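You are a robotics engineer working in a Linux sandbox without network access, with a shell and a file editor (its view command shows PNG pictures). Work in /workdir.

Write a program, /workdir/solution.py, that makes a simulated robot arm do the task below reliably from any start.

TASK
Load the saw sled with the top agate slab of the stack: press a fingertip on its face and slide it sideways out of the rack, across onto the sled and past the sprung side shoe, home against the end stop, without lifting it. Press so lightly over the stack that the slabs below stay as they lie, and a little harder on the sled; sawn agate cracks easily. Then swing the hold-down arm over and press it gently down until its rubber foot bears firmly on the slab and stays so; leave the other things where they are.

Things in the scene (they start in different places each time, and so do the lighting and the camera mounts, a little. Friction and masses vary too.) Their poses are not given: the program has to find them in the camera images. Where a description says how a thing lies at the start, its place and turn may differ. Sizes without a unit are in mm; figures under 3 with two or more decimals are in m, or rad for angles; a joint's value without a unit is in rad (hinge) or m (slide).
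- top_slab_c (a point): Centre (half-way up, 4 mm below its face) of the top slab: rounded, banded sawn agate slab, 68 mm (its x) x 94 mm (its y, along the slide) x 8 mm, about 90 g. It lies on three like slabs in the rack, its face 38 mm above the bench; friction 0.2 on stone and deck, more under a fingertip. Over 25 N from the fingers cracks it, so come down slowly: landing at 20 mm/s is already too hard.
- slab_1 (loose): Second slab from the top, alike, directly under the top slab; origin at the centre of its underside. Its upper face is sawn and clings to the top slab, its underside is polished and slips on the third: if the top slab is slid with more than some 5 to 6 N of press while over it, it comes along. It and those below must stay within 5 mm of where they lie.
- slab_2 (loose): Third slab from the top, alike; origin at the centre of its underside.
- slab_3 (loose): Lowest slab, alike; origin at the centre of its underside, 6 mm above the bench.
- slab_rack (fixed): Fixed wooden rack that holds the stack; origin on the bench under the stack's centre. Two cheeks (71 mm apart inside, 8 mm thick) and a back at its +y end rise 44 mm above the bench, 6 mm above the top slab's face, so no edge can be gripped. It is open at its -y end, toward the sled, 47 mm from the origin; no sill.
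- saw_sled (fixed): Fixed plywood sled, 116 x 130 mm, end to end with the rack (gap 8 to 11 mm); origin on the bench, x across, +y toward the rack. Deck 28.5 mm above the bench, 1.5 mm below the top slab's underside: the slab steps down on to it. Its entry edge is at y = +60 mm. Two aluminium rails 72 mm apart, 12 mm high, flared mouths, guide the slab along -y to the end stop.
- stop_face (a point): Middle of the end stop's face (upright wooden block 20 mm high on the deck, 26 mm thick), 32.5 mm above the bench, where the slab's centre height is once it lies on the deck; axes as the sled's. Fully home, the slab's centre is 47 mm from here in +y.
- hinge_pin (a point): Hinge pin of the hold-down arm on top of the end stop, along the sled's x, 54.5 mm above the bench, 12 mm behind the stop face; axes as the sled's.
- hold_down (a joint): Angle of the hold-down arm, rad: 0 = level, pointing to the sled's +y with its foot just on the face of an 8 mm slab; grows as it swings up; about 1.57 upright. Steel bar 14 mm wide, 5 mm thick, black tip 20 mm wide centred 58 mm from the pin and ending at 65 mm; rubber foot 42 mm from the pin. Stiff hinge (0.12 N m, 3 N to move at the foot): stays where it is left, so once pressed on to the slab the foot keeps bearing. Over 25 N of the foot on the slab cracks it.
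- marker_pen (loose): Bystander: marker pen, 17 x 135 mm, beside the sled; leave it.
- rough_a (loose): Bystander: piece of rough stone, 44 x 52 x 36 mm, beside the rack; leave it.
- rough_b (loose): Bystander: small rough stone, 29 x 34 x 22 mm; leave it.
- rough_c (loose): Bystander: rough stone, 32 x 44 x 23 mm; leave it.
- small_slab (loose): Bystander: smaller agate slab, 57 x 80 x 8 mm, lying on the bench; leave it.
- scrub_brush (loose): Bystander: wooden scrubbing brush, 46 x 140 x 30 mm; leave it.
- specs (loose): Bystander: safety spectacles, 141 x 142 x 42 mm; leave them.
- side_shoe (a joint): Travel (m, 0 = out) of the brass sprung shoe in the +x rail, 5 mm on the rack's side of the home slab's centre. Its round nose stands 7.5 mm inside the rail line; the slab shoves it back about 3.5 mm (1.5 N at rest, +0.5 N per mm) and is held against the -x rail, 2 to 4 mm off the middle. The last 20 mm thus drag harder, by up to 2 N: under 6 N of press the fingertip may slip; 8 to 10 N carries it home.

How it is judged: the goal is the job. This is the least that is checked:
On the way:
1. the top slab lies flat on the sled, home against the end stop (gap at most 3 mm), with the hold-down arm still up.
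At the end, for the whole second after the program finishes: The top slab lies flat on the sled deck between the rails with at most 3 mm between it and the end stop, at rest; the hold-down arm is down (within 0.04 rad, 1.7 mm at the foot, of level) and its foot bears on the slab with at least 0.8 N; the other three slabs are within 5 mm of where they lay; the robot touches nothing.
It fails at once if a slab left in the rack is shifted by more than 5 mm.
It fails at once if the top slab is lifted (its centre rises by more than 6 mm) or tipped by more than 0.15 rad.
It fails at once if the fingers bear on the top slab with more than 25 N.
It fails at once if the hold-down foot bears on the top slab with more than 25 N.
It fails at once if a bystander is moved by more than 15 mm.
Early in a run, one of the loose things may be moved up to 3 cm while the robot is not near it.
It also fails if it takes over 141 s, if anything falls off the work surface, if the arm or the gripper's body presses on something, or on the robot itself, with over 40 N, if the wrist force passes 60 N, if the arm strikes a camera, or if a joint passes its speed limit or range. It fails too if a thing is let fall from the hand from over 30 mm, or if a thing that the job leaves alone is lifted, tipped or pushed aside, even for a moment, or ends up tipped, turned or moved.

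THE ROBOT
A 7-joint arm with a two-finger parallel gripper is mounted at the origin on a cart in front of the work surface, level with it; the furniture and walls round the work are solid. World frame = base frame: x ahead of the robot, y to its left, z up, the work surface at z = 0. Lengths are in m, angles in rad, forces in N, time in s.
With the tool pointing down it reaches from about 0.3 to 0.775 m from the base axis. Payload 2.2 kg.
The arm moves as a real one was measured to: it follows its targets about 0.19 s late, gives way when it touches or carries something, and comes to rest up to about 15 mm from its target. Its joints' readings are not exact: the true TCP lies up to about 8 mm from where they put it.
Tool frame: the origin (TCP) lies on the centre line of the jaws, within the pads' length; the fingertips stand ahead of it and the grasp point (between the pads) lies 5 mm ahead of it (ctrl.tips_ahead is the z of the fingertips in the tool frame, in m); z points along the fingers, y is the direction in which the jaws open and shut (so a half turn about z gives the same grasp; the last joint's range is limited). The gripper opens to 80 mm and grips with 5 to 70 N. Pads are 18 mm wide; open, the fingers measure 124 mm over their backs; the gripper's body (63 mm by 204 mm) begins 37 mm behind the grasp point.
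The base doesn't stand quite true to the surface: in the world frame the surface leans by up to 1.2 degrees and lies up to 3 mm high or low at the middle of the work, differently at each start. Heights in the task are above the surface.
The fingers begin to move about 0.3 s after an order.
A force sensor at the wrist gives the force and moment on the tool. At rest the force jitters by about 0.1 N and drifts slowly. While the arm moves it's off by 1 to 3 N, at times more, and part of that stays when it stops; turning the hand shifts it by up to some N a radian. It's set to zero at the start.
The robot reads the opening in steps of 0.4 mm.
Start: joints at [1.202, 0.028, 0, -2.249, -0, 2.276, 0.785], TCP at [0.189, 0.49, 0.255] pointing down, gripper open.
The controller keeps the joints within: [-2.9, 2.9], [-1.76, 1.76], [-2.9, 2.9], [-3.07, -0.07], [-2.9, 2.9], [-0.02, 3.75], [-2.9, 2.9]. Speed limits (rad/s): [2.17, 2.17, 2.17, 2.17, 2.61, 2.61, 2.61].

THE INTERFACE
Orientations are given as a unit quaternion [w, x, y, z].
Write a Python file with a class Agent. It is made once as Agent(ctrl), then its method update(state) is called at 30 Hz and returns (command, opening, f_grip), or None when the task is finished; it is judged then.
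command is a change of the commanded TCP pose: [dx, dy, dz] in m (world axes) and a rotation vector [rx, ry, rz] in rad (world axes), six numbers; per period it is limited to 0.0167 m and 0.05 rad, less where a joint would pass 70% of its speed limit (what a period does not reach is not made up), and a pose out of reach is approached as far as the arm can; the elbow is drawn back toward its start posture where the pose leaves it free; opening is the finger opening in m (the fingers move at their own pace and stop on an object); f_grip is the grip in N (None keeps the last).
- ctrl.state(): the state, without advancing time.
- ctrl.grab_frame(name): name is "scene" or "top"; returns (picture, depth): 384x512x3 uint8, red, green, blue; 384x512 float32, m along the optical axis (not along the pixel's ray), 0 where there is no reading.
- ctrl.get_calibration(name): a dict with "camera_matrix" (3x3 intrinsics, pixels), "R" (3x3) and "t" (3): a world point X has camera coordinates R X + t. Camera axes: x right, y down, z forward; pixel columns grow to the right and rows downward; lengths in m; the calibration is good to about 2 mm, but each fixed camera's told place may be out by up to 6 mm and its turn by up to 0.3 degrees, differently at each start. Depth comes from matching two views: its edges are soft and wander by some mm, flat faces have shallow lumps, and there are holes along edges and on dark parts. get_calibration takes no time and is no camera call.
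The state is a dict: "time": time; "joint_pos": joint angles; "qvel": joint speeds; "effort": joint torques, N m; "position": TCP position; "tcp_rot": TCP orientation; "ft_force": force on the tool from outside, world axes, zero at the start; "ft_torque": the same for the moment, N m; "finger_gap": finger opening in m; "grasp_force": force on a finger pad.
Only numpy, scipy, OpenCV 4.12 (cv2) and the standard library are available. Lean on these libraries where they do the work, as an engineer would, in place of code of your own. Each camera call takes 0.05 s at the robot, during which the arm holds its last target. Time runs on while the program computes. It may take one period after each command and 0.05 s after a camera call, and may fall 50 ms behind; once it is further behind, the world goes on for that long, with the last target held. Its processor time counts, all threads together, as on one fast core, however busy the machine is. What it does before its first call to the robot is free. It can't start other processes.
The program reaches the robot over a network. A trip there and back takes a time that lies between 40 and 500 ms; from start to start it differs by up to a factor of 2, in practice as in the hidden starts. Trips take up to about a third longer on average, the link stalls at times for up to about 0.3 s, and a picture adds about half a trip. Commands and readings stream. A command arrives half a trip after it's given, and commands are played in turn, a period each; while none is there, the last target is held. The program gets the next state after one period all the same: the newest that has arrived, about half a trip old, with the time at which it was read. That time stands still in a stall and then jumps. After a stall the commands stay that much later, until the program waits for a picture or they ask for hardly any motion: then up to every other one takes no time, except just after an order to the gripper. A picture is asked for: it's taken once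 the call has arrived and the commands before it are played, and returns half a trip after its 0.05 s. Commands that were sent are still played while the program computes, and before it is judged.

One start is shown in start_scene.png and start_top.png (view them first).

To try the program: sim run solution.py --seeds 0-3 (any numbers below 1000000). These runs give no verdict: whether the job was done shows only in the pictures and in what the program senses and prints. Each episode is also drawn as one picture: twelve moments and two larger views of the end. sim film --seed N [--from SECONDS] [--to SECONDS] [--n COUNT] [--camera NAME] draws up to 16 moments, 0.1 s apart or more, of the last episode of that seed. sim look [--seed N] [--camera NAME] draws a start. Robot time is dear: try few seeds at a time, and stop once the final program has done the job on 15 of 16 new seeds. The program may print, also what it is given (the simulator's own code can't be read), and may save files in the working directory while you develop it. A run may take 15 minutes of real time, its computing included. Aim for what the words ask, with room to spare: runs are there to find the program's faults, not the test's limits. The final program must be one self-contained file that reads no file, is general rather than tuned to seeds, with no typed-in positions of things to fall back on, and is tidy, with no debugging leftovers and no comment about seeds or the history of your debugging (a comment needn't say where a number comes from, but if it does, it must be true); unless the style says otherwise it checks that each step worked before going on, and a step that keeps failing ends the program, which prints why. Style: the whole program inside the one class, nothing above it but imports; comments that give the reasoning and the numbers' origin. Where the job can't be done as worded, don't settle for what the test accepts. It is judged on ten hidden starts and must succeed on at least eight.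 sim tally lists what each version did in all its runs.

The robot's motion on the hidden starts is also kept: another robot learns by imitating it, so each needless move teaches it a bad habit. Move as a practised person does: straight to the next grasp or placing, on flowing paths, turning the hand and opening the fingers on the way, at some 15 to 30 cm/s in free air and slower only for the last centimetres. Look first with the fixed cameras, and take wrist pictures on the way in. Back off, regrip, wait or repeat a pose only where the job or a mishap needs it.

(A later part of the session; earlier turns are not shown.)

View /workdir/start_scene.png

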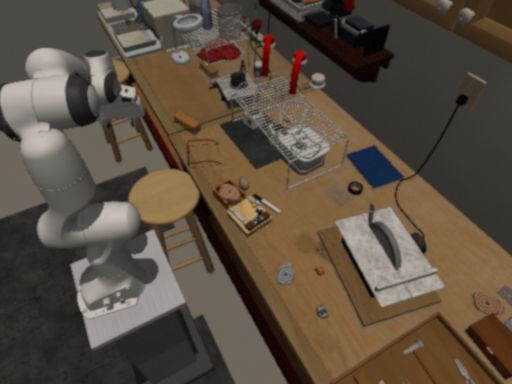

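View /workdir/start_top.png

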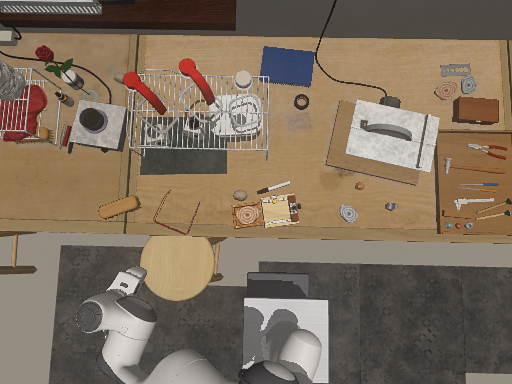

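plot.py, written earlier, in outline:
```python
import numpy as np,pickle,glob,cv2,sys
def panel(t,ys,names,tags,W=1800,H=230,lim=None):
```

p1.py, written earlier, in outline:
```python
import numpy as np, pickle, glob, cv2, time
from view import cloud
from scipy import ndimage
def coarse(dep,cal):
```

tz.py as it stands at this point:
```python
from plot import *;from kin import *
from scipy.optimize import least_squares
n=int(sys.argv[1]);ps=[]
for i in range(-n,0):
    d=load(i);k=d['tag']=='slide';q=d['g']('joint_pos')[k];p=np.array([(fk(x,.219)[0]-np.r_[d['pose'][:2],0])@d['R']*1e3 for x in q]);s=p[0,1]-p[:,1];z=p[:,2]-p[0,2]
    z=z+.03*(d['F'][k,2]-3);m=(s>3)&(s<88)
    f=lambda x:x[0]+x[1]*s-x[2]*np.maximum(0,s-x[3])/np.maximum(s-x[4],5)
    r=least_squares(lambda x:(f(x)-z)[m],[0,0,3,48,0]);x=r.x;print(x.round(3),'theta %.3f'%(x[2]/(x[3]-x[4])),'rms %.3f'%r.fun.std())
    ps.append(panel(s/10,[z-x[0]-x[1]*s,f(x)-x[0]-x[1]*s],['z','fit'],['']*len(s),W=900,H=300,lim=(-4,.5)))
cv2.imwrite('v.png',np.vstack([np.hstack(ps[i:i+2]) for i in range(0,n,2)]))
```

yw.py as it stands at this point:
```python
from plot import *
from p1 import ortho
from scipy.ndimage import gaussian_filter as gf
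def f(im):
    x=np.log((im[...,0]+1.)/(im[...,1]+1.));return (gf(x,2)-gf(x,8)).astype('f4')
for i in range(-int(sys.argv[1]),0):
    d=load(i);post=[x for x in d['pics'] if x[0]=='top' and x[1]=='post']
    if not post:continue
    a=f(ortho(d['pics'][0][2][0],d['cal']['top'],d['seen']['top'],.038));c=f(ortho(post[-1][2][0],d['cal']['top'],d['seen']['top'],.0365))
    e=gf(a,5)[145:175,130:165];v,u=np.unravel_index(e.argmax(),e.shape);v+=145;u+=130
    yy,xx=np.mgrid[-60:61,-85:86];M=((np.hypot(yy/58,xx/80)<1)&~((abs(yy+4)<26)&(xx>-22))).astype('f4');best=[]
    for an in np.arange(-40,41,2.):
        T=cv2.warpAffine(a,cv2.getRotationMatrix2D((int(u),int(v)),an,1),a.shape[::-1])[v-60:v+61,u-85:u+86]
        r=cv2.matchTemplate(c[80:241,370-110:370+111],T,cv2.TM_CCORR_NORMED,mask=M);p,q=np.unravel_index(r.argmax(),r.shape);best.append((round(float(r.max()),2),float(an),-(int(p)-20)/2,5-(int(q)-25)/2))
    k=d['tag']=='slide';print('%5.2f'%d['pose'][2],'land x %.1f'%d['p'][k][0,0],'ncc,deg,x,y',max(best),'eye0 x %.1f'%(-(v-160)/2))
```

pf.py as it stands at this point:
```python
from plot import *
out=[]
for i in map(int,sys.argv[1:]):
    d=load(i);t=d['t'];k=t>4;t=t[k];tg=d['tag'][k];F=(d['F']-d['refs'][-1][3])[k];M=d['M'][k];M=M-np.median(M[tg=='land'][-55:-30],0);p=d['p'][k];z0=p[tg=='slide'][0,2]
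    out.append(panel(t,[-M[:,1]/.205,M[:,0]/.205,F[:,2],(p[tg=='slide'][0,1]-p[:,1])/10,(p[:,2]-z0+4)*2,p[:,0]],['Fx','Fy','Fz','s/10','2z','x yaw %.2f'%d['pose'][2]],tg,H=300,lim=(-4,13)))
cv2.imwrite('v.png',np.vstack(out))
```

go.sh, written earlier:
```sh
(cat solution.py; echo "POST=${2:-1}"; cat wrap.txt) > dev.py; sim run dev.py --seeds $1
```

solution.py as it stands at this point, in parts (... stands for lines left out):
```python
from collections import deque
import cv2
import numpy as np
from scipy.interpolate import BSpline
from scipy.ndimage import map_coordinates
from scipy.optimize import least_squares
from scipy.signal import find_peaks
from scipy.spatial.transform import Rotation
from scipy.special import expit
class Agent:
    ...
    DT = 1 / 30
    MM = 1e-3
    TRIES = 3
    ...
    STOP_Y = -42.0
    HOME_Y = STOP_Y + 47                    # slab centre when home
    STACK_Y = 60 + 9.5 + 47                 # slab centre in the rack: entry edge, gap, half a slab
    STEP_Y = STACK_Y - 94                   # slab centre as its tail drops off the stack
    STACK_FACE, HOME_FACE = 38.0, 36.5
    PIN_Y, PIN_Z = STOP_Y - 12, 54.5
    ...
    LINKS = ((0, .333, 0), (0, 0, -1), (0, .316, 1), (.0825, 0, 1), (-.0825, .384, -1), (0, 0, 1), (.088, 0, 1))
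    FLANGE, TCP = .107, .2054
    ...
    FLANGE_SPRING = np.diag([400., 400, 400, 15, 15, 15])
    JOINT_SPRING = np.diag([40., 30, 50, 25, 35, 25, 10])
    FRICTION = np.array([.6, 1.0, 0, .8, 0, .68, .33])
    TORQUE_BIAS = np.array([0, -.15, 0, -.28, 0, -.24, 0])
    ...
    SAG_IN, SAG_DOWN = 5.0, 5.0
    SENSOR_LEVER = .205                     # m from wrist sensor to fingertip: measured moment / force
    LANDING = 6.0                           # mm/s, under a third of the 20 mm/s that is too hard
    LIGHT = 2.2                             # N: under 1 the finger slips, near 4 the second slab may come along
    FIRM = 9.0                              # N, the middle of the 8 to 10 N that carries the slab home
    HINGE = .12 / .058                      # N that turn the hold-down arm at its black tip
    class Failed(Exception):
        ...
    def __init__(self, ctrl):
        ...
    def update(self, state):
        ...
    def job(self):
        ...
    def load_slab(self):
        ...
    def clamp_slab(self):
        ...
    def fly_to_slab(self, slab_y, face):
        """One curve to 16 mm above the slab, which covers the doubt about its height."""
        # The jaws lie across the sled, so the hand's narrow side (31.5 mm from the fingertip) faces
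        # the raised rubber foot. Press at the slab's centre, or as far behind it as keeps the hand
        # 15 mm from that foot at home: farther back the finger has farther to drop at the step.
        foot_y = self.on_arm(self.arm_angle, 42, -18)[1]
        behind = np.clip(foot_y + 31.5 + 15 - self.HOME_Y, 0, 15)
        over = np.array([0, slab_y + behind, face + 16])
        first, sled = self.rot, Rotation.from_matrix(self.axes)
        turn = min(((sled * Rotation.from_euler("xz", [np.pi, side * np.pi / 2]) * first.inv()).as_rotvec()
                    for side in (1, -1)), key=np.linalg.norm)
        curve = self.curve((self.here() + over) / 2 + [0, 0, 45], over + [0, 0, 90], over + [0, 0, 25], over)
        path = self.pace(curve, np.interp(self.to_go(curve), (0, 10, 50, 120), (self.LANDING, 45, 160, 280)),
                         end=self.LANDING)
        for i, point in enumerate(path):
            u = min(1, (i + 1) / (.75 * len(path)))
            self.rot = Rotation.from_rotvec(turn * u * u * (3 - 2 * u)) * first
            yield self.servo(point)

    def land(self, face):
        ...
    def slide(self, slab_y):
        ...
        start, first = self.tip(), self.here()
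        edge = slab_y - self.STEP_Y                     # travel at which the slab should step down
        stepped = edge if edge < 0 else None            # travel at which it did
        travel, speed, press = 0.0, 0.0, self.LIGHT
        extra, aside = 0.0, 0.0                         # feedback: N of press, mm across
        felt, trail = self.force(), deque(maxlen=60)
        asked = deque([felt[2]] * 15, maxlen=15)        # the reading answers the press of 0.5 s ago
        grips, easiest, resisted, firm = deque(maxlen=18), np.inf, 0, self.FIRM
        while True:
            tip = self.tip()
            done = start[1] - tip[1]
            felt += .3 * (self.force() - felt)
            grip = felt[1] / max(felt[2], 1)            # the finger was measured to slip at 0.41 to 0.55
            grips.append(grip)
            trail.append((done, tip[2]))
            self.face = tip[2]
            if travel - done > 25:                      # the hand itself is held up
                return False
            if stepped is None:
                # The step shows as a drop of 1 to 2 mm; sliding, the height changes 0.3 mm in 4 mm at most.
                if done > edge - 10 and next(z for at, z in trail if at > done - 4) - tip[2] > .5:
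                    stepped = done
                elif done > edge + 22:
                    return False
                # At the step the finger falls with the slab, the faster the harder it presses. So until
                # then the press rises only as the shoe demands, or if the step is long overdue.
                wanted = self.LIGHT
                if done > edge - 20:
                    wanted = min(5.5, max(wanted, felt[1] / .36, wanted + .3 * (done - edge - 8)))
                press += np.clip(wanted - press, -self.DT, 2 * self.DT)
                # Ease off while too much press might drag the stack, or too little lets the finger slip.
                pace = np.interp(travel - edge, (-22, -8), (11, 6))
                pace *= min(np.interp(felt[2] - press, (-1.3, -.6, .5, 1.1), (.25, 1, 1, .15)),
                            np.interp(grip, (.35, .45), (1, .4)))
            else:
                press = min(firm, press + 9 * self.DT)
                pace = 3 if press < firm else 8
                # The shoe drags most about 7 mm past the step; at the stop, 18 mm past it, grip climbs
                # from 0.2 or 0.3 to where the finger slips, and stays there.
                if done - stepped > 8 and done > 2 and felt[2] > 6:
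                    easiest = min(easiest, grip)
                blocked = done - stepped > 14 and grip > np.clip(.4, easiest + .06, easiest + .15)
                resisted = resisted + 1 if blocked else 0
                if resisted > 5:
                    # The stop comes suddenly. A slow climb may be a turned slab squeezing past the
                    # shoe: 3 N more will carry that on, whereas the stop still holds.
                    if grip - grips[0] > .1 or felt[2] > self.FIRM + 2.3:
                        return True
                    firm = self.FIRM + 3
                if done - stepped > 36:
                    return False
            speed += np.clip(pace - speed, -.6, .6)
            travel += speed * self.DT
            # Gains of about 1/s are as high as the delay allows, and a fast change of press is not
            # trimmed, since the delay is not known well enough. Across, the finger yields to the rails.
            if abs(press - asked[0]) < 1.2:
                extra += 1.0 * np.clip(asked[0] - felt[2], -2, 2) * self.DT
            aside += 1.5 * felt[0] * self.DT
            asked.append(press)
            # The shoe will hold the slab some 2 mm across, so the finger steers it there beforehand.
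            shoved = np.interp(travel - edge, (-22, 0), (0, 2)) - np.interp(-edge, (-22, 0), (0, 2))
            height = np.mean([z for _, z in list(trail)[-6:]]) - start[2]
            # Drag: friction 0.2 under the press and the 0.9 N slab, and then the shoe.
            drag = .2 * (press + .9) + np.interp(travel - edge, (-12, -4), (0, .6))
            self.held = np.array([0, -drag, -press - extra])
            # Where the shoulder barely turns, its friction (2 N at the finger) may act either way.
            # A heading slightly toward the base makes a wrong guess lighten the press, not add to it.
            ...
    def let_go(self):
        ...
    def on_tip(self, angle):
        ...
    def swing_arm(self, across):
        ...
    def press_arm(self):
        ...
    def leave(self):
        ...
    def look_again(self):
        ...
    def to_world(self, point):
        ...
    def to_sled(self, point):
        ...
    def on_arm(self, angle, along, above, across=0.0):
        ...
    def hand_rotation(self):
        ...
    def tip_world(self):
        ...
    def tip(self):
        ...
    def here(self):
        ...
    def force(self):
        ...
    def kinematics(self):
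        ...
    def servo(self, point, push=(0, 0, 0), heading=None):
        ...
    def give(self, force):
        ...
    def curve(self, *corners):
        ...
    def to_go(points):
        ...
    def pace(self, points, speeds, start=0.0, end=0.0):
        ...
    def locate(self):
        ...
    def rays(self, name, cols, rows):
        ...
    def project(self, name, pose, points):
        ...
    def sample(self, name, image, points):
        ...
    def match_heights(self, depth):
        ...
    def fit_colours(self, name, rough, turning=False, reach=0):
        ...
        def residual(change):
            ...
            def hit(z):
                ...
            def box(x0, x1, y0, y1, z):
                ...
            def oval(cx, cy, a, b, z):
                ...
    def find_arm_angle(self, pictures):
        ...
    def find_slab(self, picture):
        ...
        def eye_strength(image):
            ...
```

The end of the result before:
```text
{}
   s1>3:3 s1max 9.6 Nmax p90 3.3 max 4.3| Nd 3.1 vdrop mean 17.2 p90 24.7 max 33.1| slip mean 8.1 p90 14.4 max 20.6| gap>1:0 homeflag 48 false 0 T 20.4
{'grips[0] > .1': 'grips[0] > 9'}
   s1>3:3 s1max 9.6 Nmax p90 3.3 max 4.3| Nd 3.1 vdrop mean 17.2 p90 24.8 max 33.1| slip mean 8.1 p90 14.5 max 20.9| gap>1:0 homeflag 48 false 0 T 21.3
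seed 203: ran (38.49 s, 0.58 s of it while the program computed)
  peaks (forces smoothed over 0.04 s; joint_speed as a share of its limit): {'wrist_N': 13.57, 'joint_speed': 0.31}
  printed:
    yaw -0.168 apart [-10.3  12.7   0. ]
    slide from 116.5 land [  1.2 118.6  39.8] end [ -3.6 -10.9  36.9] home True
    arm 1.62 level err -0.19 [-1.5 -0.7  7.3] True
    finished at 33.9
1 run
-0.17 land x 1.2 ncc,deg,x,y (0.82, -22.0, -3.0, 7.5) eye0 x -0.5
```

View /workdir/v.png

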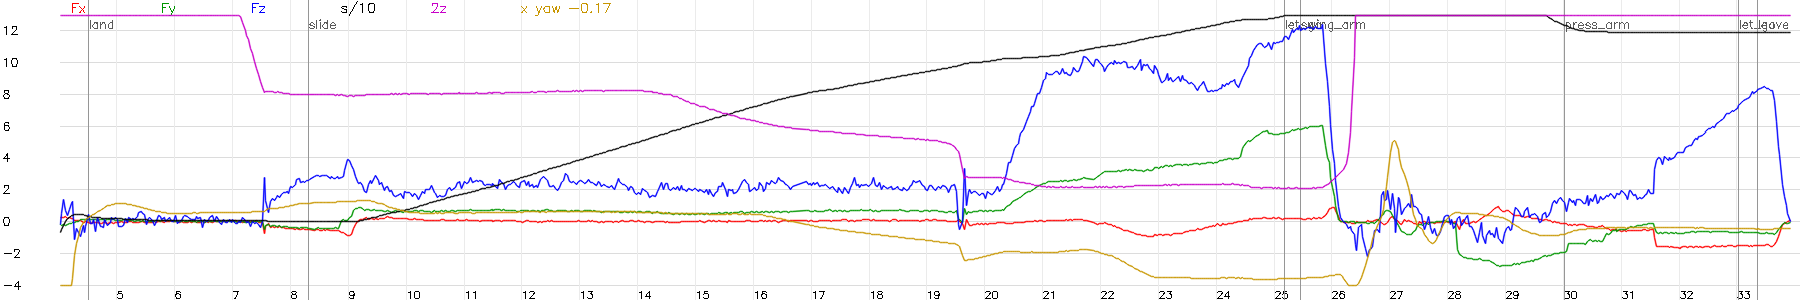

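```bash
cd /workdir; cat > mz.py <<'E'
from plot import *
from scipy.ndimage import gaussian_filter1d as gf
ps=[]
for i in (-1,-3,-4,-2,-6,-10,-11,-7):
    d=load(i);k=d['tag']=='slide';p=d['p'][k];s=np.maximum.accumulate(p[0,1]-p[:,1]);b=d['refs'][-1][3];m0=np.median(d['M'][d['tag']=='land'][-55:-30,2])
    ps.append(panel(s/10,[-d['M'][k,1]/.205-b[0],d['M'][k,0]/.205-b[1],gf(d['M'][k,2]-m0,3)*100,p[:,0]-p[0,0]],['Fx','Fy','Mz/10Nmm','x   yaw %.2f'%d['pose'][2]],['']*len(s),W=950,H=300,lim=(-7,6)))
cv2.imwrite('w.png',np.vstack([np.hstack(ps[i:i+2]) for i in range(0,8,2)]))
E
python mz.py
(cat solution.py; echo POST=0; cat wrap.txt; cat <<'E'
_B=Agent
class Agent(_B):
    def job(s):
        s.locate();yield from s.fly_to_slab(s.STACK_Y,38);yield from s.land(38);y0=s.tip()[1]
        for c in s.slide(s.STACK_Y):
            yield c
            if y0-s.tip()[1]>86:break
        yield from s.let_go();yield from s.look_again()
E
) > mid.py; sim run mid.py --seeds 203 | grep ran; python - <<'E'
from plot import *
from p1 import ortho
a=load(-1);b=load(-2);R=[]
for d,j in((a,0),(a,-1),(b,-2)):R.append(ortho(d['pics'][j][2][0],d['cal']['top'],d['seen']['top'],.038,.0003)[...,::-1])
cv2.imwrite('v.png',np.vstack(R))
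E
mv $(ls data/e_* | tail -1) data/mid.pkl
```

View /workdir/w.png

View /workdir/v.png

```text
seed 203: ran (22.88 s, 0.58 s of it while the program computed)
```

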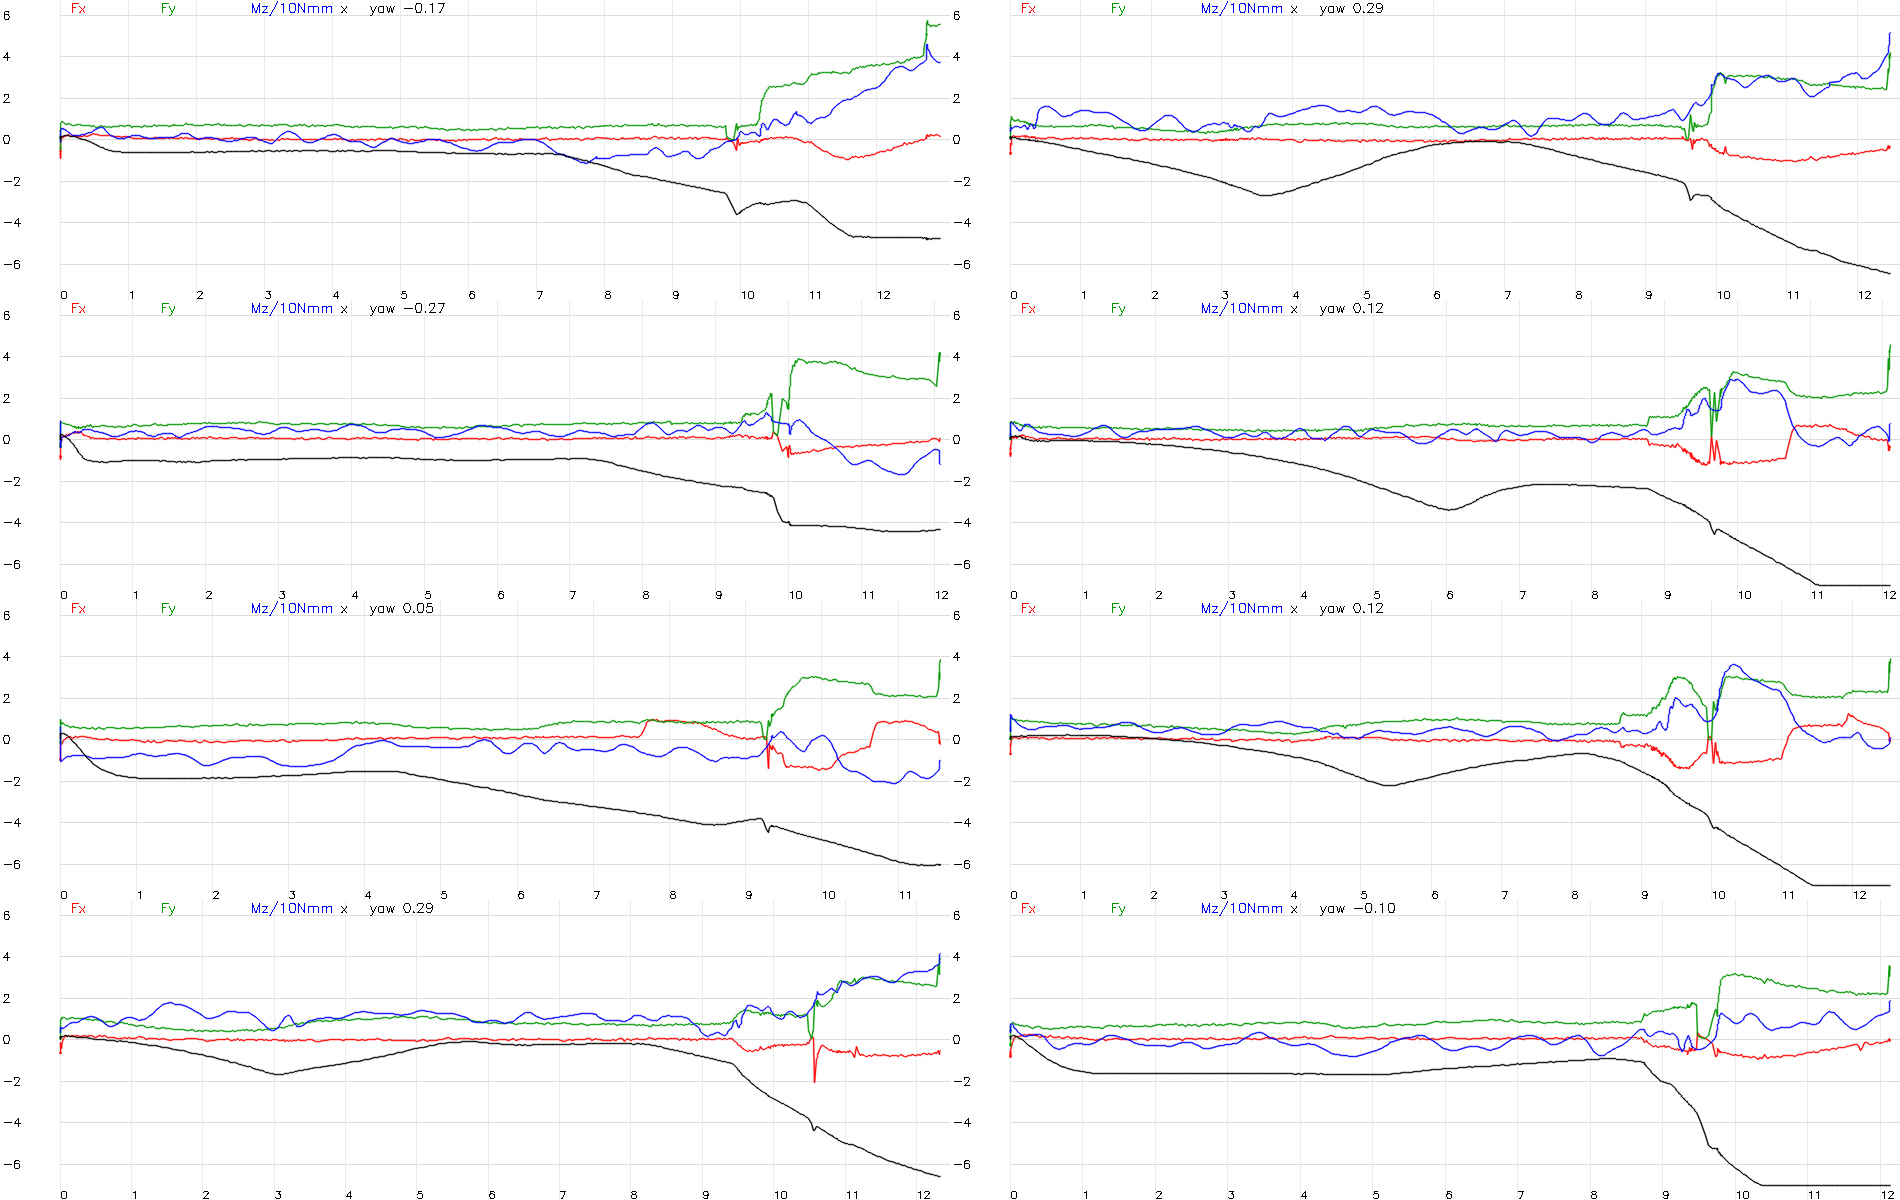

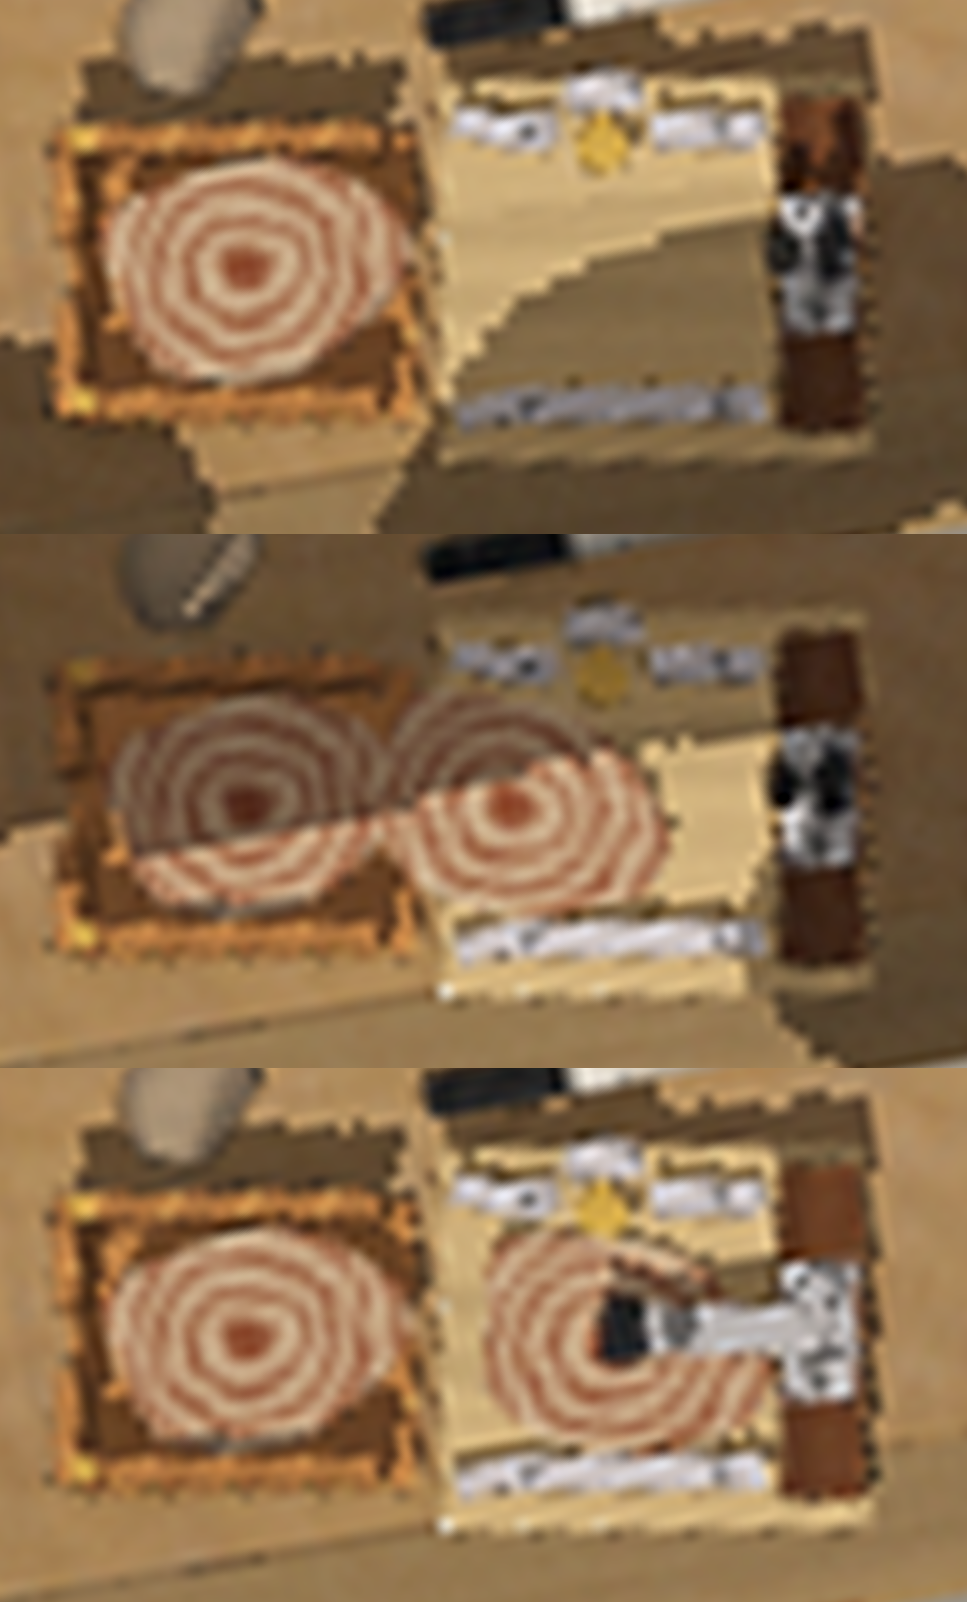

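```bash
cd /workdir; md5sum solution.py; awk 'length>120{print FILENAME": "FNR}' solution.py; sh go.sh 300-306 1 | grep -v drawn; python ev.py 7 s; mv v.png w.png; python tz.py 8 | grep -o 'theta.....\S' | tail -7| xargs; python yw.py 7; sed -i 's/H=300/H=220/' pf.py; python pf.py -7 -6 -5 -4 -3 -2 -1
```

View /workdir/v.png

View /workdir/w.png

```text
9ca5953359c002a44e9b7c5de660382f  solution.py
seed 300: ran (36.5 s, 0.64 s of it while the program computed)
  peaks (forces smoothed over 0.04 s; joint_speed as a share of its limit): {'wrist_N': 10.5, 'joint_speed': 0.31}
  printed:
    yaw -0.144 apart [0.2 5.6 0. ]
    slide from 116.5 land [  1.5 123.   38. ] end [-4.4  1.4 34. ] home True
    arm 1.52 level err -0.17 [-1.7 -0.3  7.4] True
    finished at 32.1
seed 301: ran (41.96 s, 0.69 s of it while the program computed)
  peaks (forces smoothed over 0.04 s; joint_speed as a share of its limit): {'wrist_N': 12.15, 'joint_speed': 0.35}
  printed:
    yaw -0.003 apart [-6.9 -6.3  0. ]
    slide from 116.5 land [  1.3 117.8  37.6] end [ -4.5 -16.3  34.2] home True
    arm 1.64 level err -0.33 [-1.9 -0.1  7.4] True
    finished at 37.5
seed 302: ran (38.01 s, 0.66 s of it while the program computed)
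  peaks (forces smoothed over 0.04 s; joint_speed as a share of its limit): {'wrist_N': 10.95, 'joint_speed': 0.36}
  printed:
    yaw 0.047 apart [11.5  4.   0. ]
    slide from 116.5 land [  0.9 122.9  37.9] end [-6.6 -0.6 34.3] home True
    arm 1.52 level err -0.50 [-1.1  0.3  7.5] True
    finished at 33.8
seed 303: ran (36.83 s, 0.67 s of it while the program computed)
  peaks (forces smoothed over 0.04 s; joint_speed as a share of its limit): {'wrist_N': 10.19, 'joint_speed': 0.32}
  printed:
    yaw -0.130 apart [6.4 9.5 0. ]
    slide from 116.5 land [  1.3 117.2  37.6] end [-4.9 -6.3 34.8] home True
    arm 1.66 level err -0.37 [-1.6 -0.2  7.3] True
    finished at 32.6
seed 304: ran (37.87 s, 0.6 s of it while the program computed)
  peaks (forces smoothed over 0.04 s; joint_speed as a share of its limit): {'wrist_N': 10.8, 'joint_speed': 0.33}
  printed:
    yaw 0.064 apart [ 0.3 15.4  0. ]
    slide from 116.5 land [  0.4 120.4  39.8] end [-3.7  0.3 35.2] home True
    arm 1.58 level err -0.23 [-1.5  0.3  7.5] True
    finished at 33.8
seed 305: ran (37.22 s, 0.61 s of it while the program computed)
  peaks (forces smoothed over 0.04 s; joint_speed as a share of its limit): {'wrist_N': 12.94, 'joint_speed': 0.33}
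  printed:
    yaw 0.029 apart [3.5 1.5 0. ]
    slide from 116.5 land [  1.4 116.7  38.2] end [ -3.6 -11.1  32.4] home True
    arm 1.66 level err 0.08 [-1.8 -0.4  7.5] True
    finished at 32.9
seed 306: ran (36.33 s, 0.68 s of it while the program computed)
  peaks (forces smoothed over 0.04 s; joint_speed as a share of its limit): {'wrist_N': 11.91, 'joint_speed': 0.38}
  printed:
    yaw 0.197 apart [3.7 7.8 0. ]
    slide from 116.5 land [  0.9 114.9  43.9] end [-4.1 -7.9 38.3] home True
    arm 1.82 level err -0.16 [-1.4 -0.   7.3] True
    finished at 31.9
7 run
T 32.1 yaw -0.14 land z 43.0| N stack max 2.5 min 1.7| drop at 96 N 2.2 h 1.37 v 8 peak 1| Nmax 10.4 slab1 [-0.5 -2. ] 0.94 top-home [-3.5  2.5] 0.35
T 32.5 yaw -0.13 land z 42.6| N stack max 2.6 min 1.8| drop at 96 N 2.4 h 1.02 v 7 peak 2| Nmax 9.8 slab1 [ 0.5 -1.5] 0.96 top-home [-2.5  0.5] 0.39
T 33.8 yaw  0.05 land z 42.9| N stack max 2.5 min 1.0| drop at 95 N 2.3 h 1.18 v 17 peak 5| Nmax 10.0 slab1 [ 0.  -0.5] 0.97 top-home [-5.  0.] 0.49
T 37.5 yaw -0.00 land z 42.6| N stack max 2.7 min 1.6| drop at 113 N 5.6 h 0.60 v 16 peak 6| Nmax 9.9 slab1 [0. 0.] 0.99 top-home [-2.5  1.5] 0.37
T 33.8 yaw  0.06 land z 44.8| N stack max 2.8 min 1.2| drop at 93 N 2.3 h 1.50 v 17 peak 6| Nmax 9.8 slab1 [0. 3.] 0.94 top-home [-2.   4.5] 0.31
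T 32.9 yaw  0.03 land z 43.2| N stack max 2.7 min 1.5| drop at 96 N 1.7 h 1.37 v 7 peak 1| Nmax 11.5 slab1 [0.  0.5] 0.99 top-home [-3.5  2. ] 0.33
T 31.8 yaw  0.20 land z 48.9| N stack max 2.5 min 1.8| drop at 96 N 1.8 h 1.14 v 8 peak 2| Nmax 11.2 slab1 [0.  1.5] 0.98 top-home [0.5 3.5] 0.21
theta 0.060 theta 0.075 theta 0.067 theta 0.070 theta 0.048 theta 0.063 theta 0.080
-0.14 land x 1.5 ncc,deg,x,y (0.88, -14.0, -2.0, 6.5) eye0 x 1.5
-0.13 land x 1.2 ncc,deg,x,y (0.85, -12.0, -1.5, 8.0) eye0 x 0.5
 0.05 land x 0.9 ncc,deg,x,y (0.88, -20.0, -3.0, 6.5) eye0 x 2.0
-0.00 land x 1.2 ncc,deg,x,y (0.86, -6.0, -3.5, 8.0) eye0 x -1.5
 0.06 land x 0.4 ncc,deg,x,y (0.87, -22.0, -2.0, 5.5) eye0 x 0.0
 0.03 land x 1.3 ncc,deg,x,y (0.88, -28.0, -3.0, 6.0) eye0 x 0.5
 0.20 land x 0.9 ncc,deg,x,y (0.81, -26.0, -1.5, 7.0) eye0 x -2.5
```

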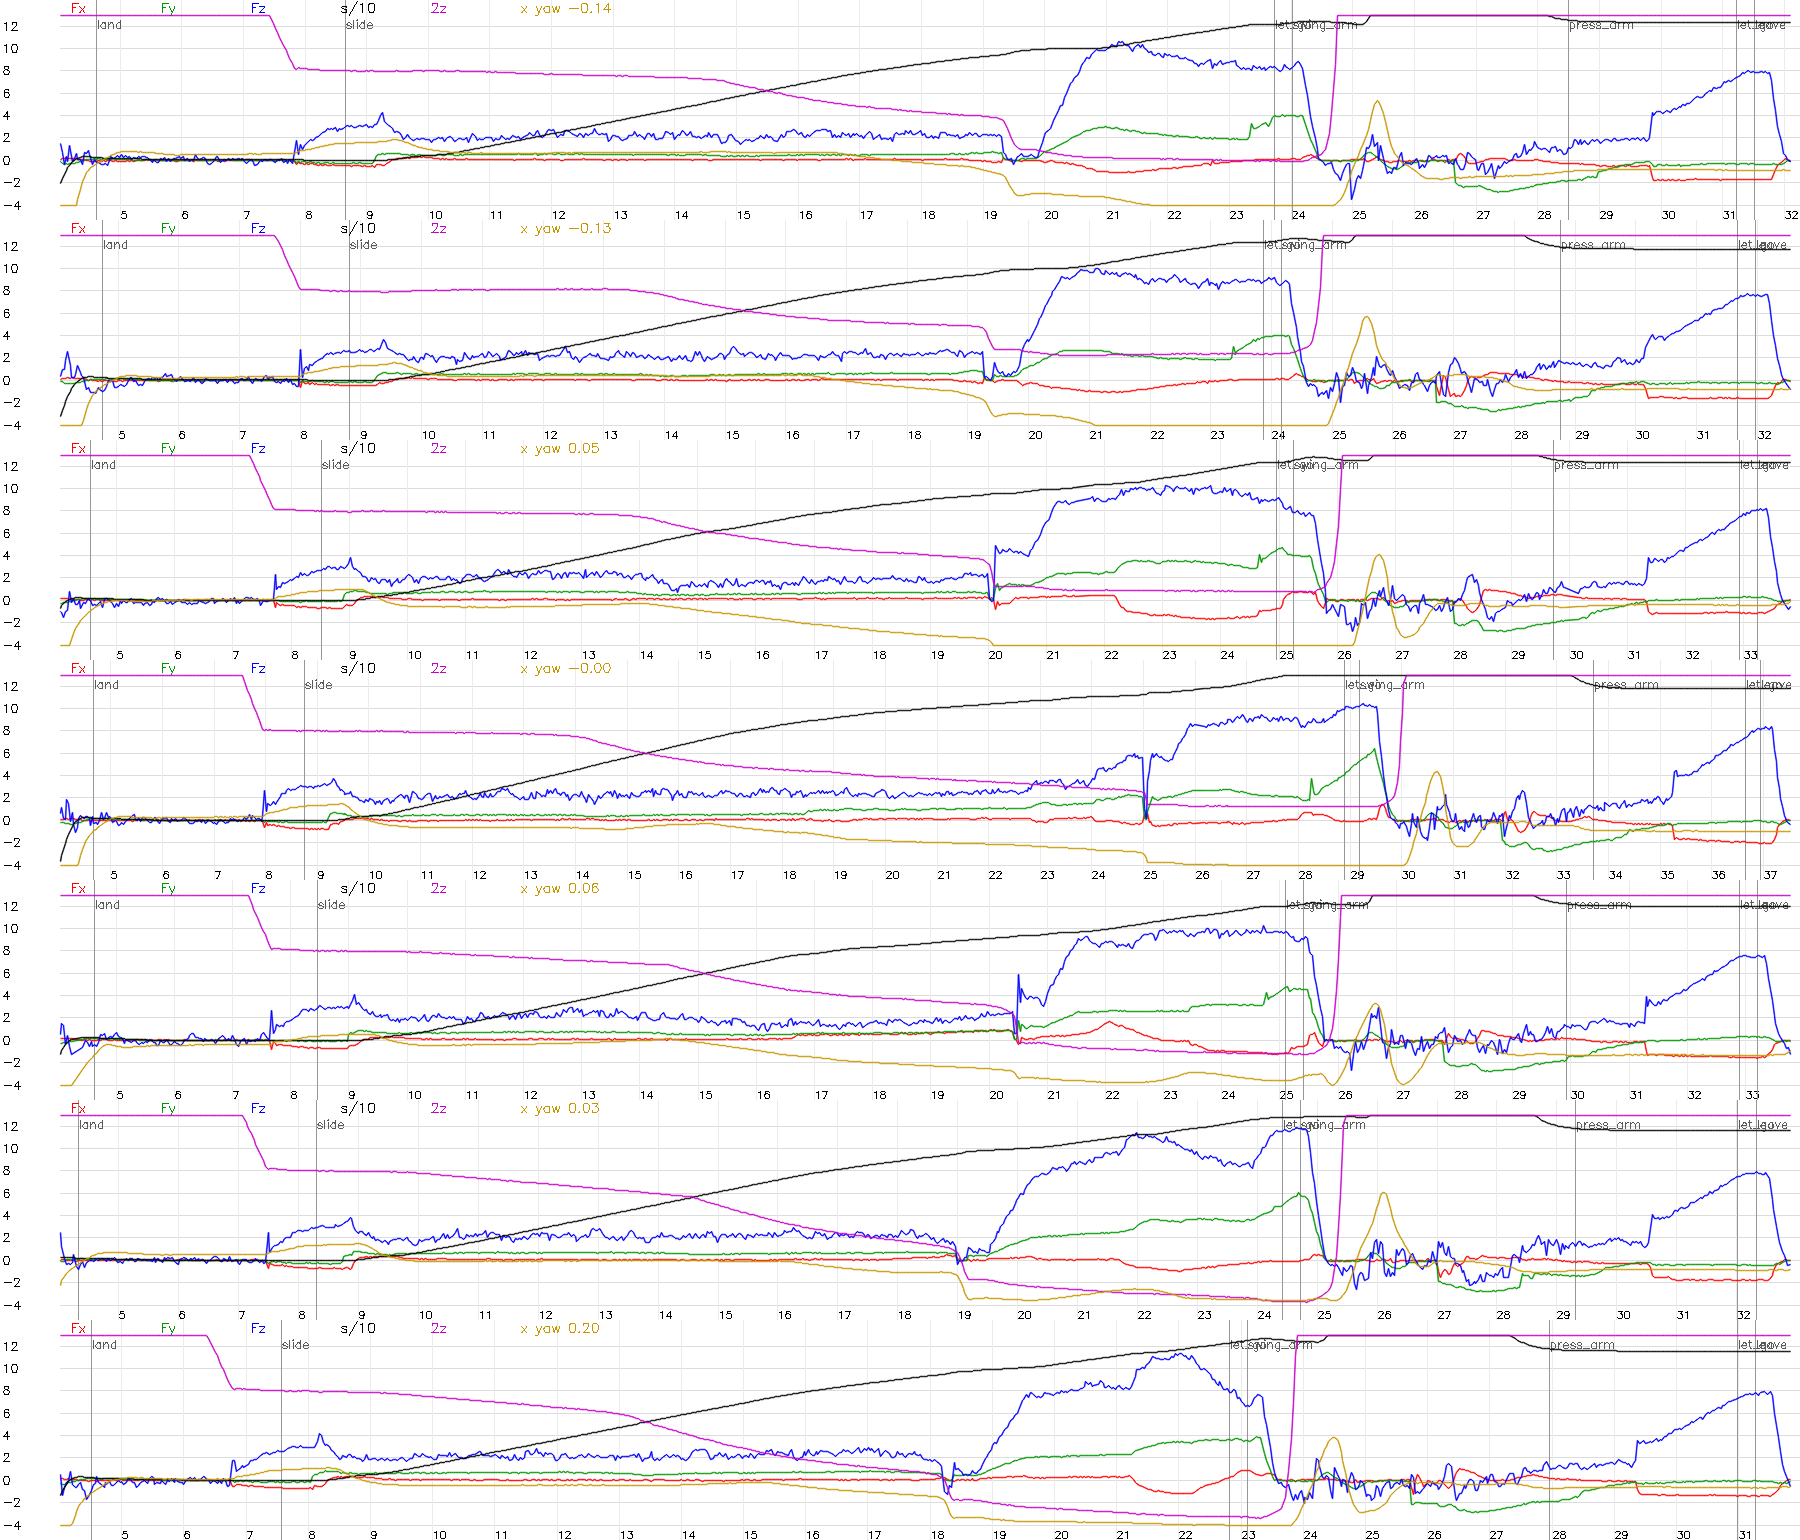

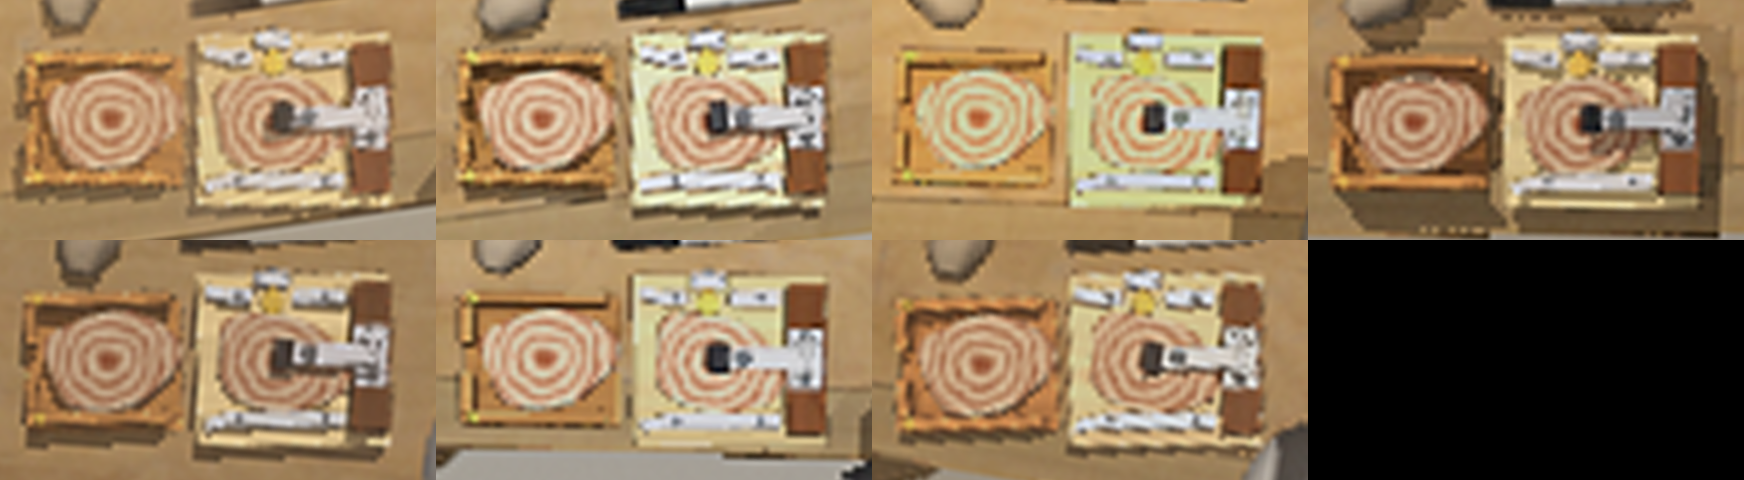

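```bash
cd /workdir; python - <<'E'
s=open('solution.py').read()
def rep(a,b):
    global s
    assert a in s,a
    s=s.replace(a,b)
a=s.index("                # At the step the finger falls");b=s.index("                # Ease off while")
s=s[:a]+"""                # At the step the finger falls with the slab, the faster the harder it presses. So until
                # then the press rises only while the shoe makes the finger slip, or the step is overdue.
                if done > edge - 20:
                    rise = 1.0 if done > edge + 12 else np.interp(grip, (.33, .4), (-.5, 1.5))
                    press = np.clip(press + rise * self.DT, self.LIGHT, 5.5)
"""+s[b:]
rep("grips, easiest, resisted","drags, easiest, resisted")
rep("grips.append(grip)","drags.append(felt[1])")
rep("if grip - grips[0] > .1 or felt[2] > self.FIRM + 2.3:","if (firm == self.FIRM and felt[1] - drags[0] > .9) or felt[2] > self.FIRM + 2.3:")
rep("# The stop comes suddenly. A slow climb may be a turned slab squeezing past the\n                    # shoe: 3 N more will carry that on, whereas the stop still holds.","# At the stop the drag jumps. A slow climb may be a turned slab squeezing past\n                    # the shoe: 3 N more will carry that on, whereas the stop still holds.")
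s=s.replace("(-22, 0), (0, 2)","(-10, 12), (0, 2)")
rep("# The shoe will hold the slab some 2 mm across, so the finger steers it there beforehand.","# The shoe shoves the slab some 2 mm across, and the finger goes along.")
rep("        over = np.array([0,","        # The slab tends to turn its nose toward -x; pressing a little on that side works against it.\n        over = np.array([-2,")
open('solution.py','w').write(s)
E
python off.py "" "'(-.5, 1.5)':'(-.5, 1.0)'" "'(.33, .4), (-.5':'(.35, .42), (-.5'" & sh go.sh 301,305,306,202 1 | grep -v drawn; wait; python ev.py 4 s; python yw.py 4;  python pf.py -4 -3 -2 -1
```

View /workdir/v.png

```text
{}
   s1>3:3 s1max 9.6 Nmax p90 3.3 max 4.3| Nd 3.4 vdrop mean 19.3 p90 32.7 max 37.2| slip mean 8.1 p90 13.4 max 23.5| gap>1:0 homeflag 48 false 0 T 20.8
{'(-.5, 1.5)': '(-.5, 1.0)'}
   s1>3:3 s1max 9.6 Nmax p90 3.3 max 4.3| Nd 3.2 vdrop mean 18.4 p90 30.4 max 34.1| slip mean 8.5 p90 14.5 max 25.1| gap>1:1 homeflag 47 false 0 T 20.8
{'(.33, .4), (-.5': '(.35, .42), (-.5'}
   s1>3:3 s1max 9.6 Nmax p90 3.3 max 4.3| Nd 3.4 vdrop mean 19.0 p90 32.1 max 37.1| slip mean 8.3 p90 14.8 max 21.5| gap>1:0 homeflag 48 false 0 T 20.9
seed 301: ran (38.62 s, 0.68 s of it while the program computed)
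  peaks (forces smoothed over 0.04 s; joint_speed as a share of its limit): {'wrist_N': 10.16, 'joint_speed': 0.35}
  printed:
    yaw -0.003 apart [-6.9 -6.3  0. ]
    slide from 116.5 land [ -0.6 117.8  37.6] end [-6.5 -5.6 34.3] home True
    arm 1.64 level err -0.35 [-1.9 -0.   7.4] True
    finished at 34.3
seed 305: ran (36.43 s, 0.7 s of it while the program computed)
  peaks (forces smoothed over 0.04 s; joint_speed as a share of its limit): {'wrist_N': 11.06, 'joint_speed': 0.34}
  printed:
    yaw 0.029 apart [3.5 1.5 0. ]
    slide from 116.5 land [ -0.6 116.7  38.2] end [-5.9 -6.9 32.5] home True
    arm 1.66 level err -0.08 [-1.7 -0.3  7.5] True
    finished at 32.1
seed 306: ran (42.64 s, 0.64 s of it while the program computed)
  peaks (forces smoothed over 0.04 s; joint_speed as a share of its limit): {'wrist_N': 11.83, 'joint_speed': 0.38}
  printed:
    yaw 0.197 apart [3.7 7.8 0. ]
    slide from 116.5 land [ -0.8 114.9  43.9] end [ -6.1 -15.2  38.1] home False
    arm 1.80 level err 0.03 [-1.4 -0.4  7.5] True
    finished at 38.2
seed 202: ran (43.21 s, 0.67 s of it while the program computed)
  peaks (forces smoothed over 0.04 s; joint_speed as a share of its limit): {'wrist_N': 11.2, 'joint_speed': 0.36}
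  printed:
    yaw 0.123 apart [8.9 7.  0. ]
    slide from 116.5 land [ -1.2 116.1  37. ] end [-8.4 -6.1 33.3] home True
    arm 1.68 level err -0.21 [-1.3  0.5  7.5] True
    finished at 38.4
4 run
T 32.1 yaw  0.03 land z 43.2| N stack max 2.6 min 1.5| drop at 93 N 2.2 h 1.44 v 8 peak 1| Nmax 10.6 slab1 [0.  0.5] 0.99 top-home [-4.   1.5] 0.34
T 34.2 yaw -0.00 land z 42.6| N stack max 2.7 min 1.6| drop at 102 N 4.9 h 0.92 v 13 peak 5| Nmax 9.6 slab1 [ 0.  -0.5] 0.98 top-home [-2.5  1.5] 0.38
T 38.4 yaw  0.12 land z 42.0| N stack max 3.1 min 0.9| drop at 99 N 5.2 h 1.01 v 22 peak 10| Nmax 10.6 slab1 [ 0. -1.] 0.97 top-home [-4.5  1.5] 0.4
T 38.1 yaw  0.20 land z 48.9| N stack max 2.5 min 1.7| drop at 94 N 1.7 h 1.20 v 9 peak 2| Nmax 11.1 slab1 [0.  1.5] 0.98 top-home [0.5 3. ] 0.19
 0.03 land x -0.6 ncc,deg,x,y (0.87, -22.0, -3.5, 5.5) eye0 x 0.5
-0.00 land x -0.6 ncc,deg,x,y (0.86, -4.0, -3.5, 8.0) eye0 x -1.5
 0.12 land x -1.2 ncc,deg,x,y (0.86, -12.0, -3.5, 6.5) eye0 x 1.0
 0.20 land x -0.8 ncc,deg,x,y (0.81, -26.0, -1.5, 6.5) eye0 x -2.5
```

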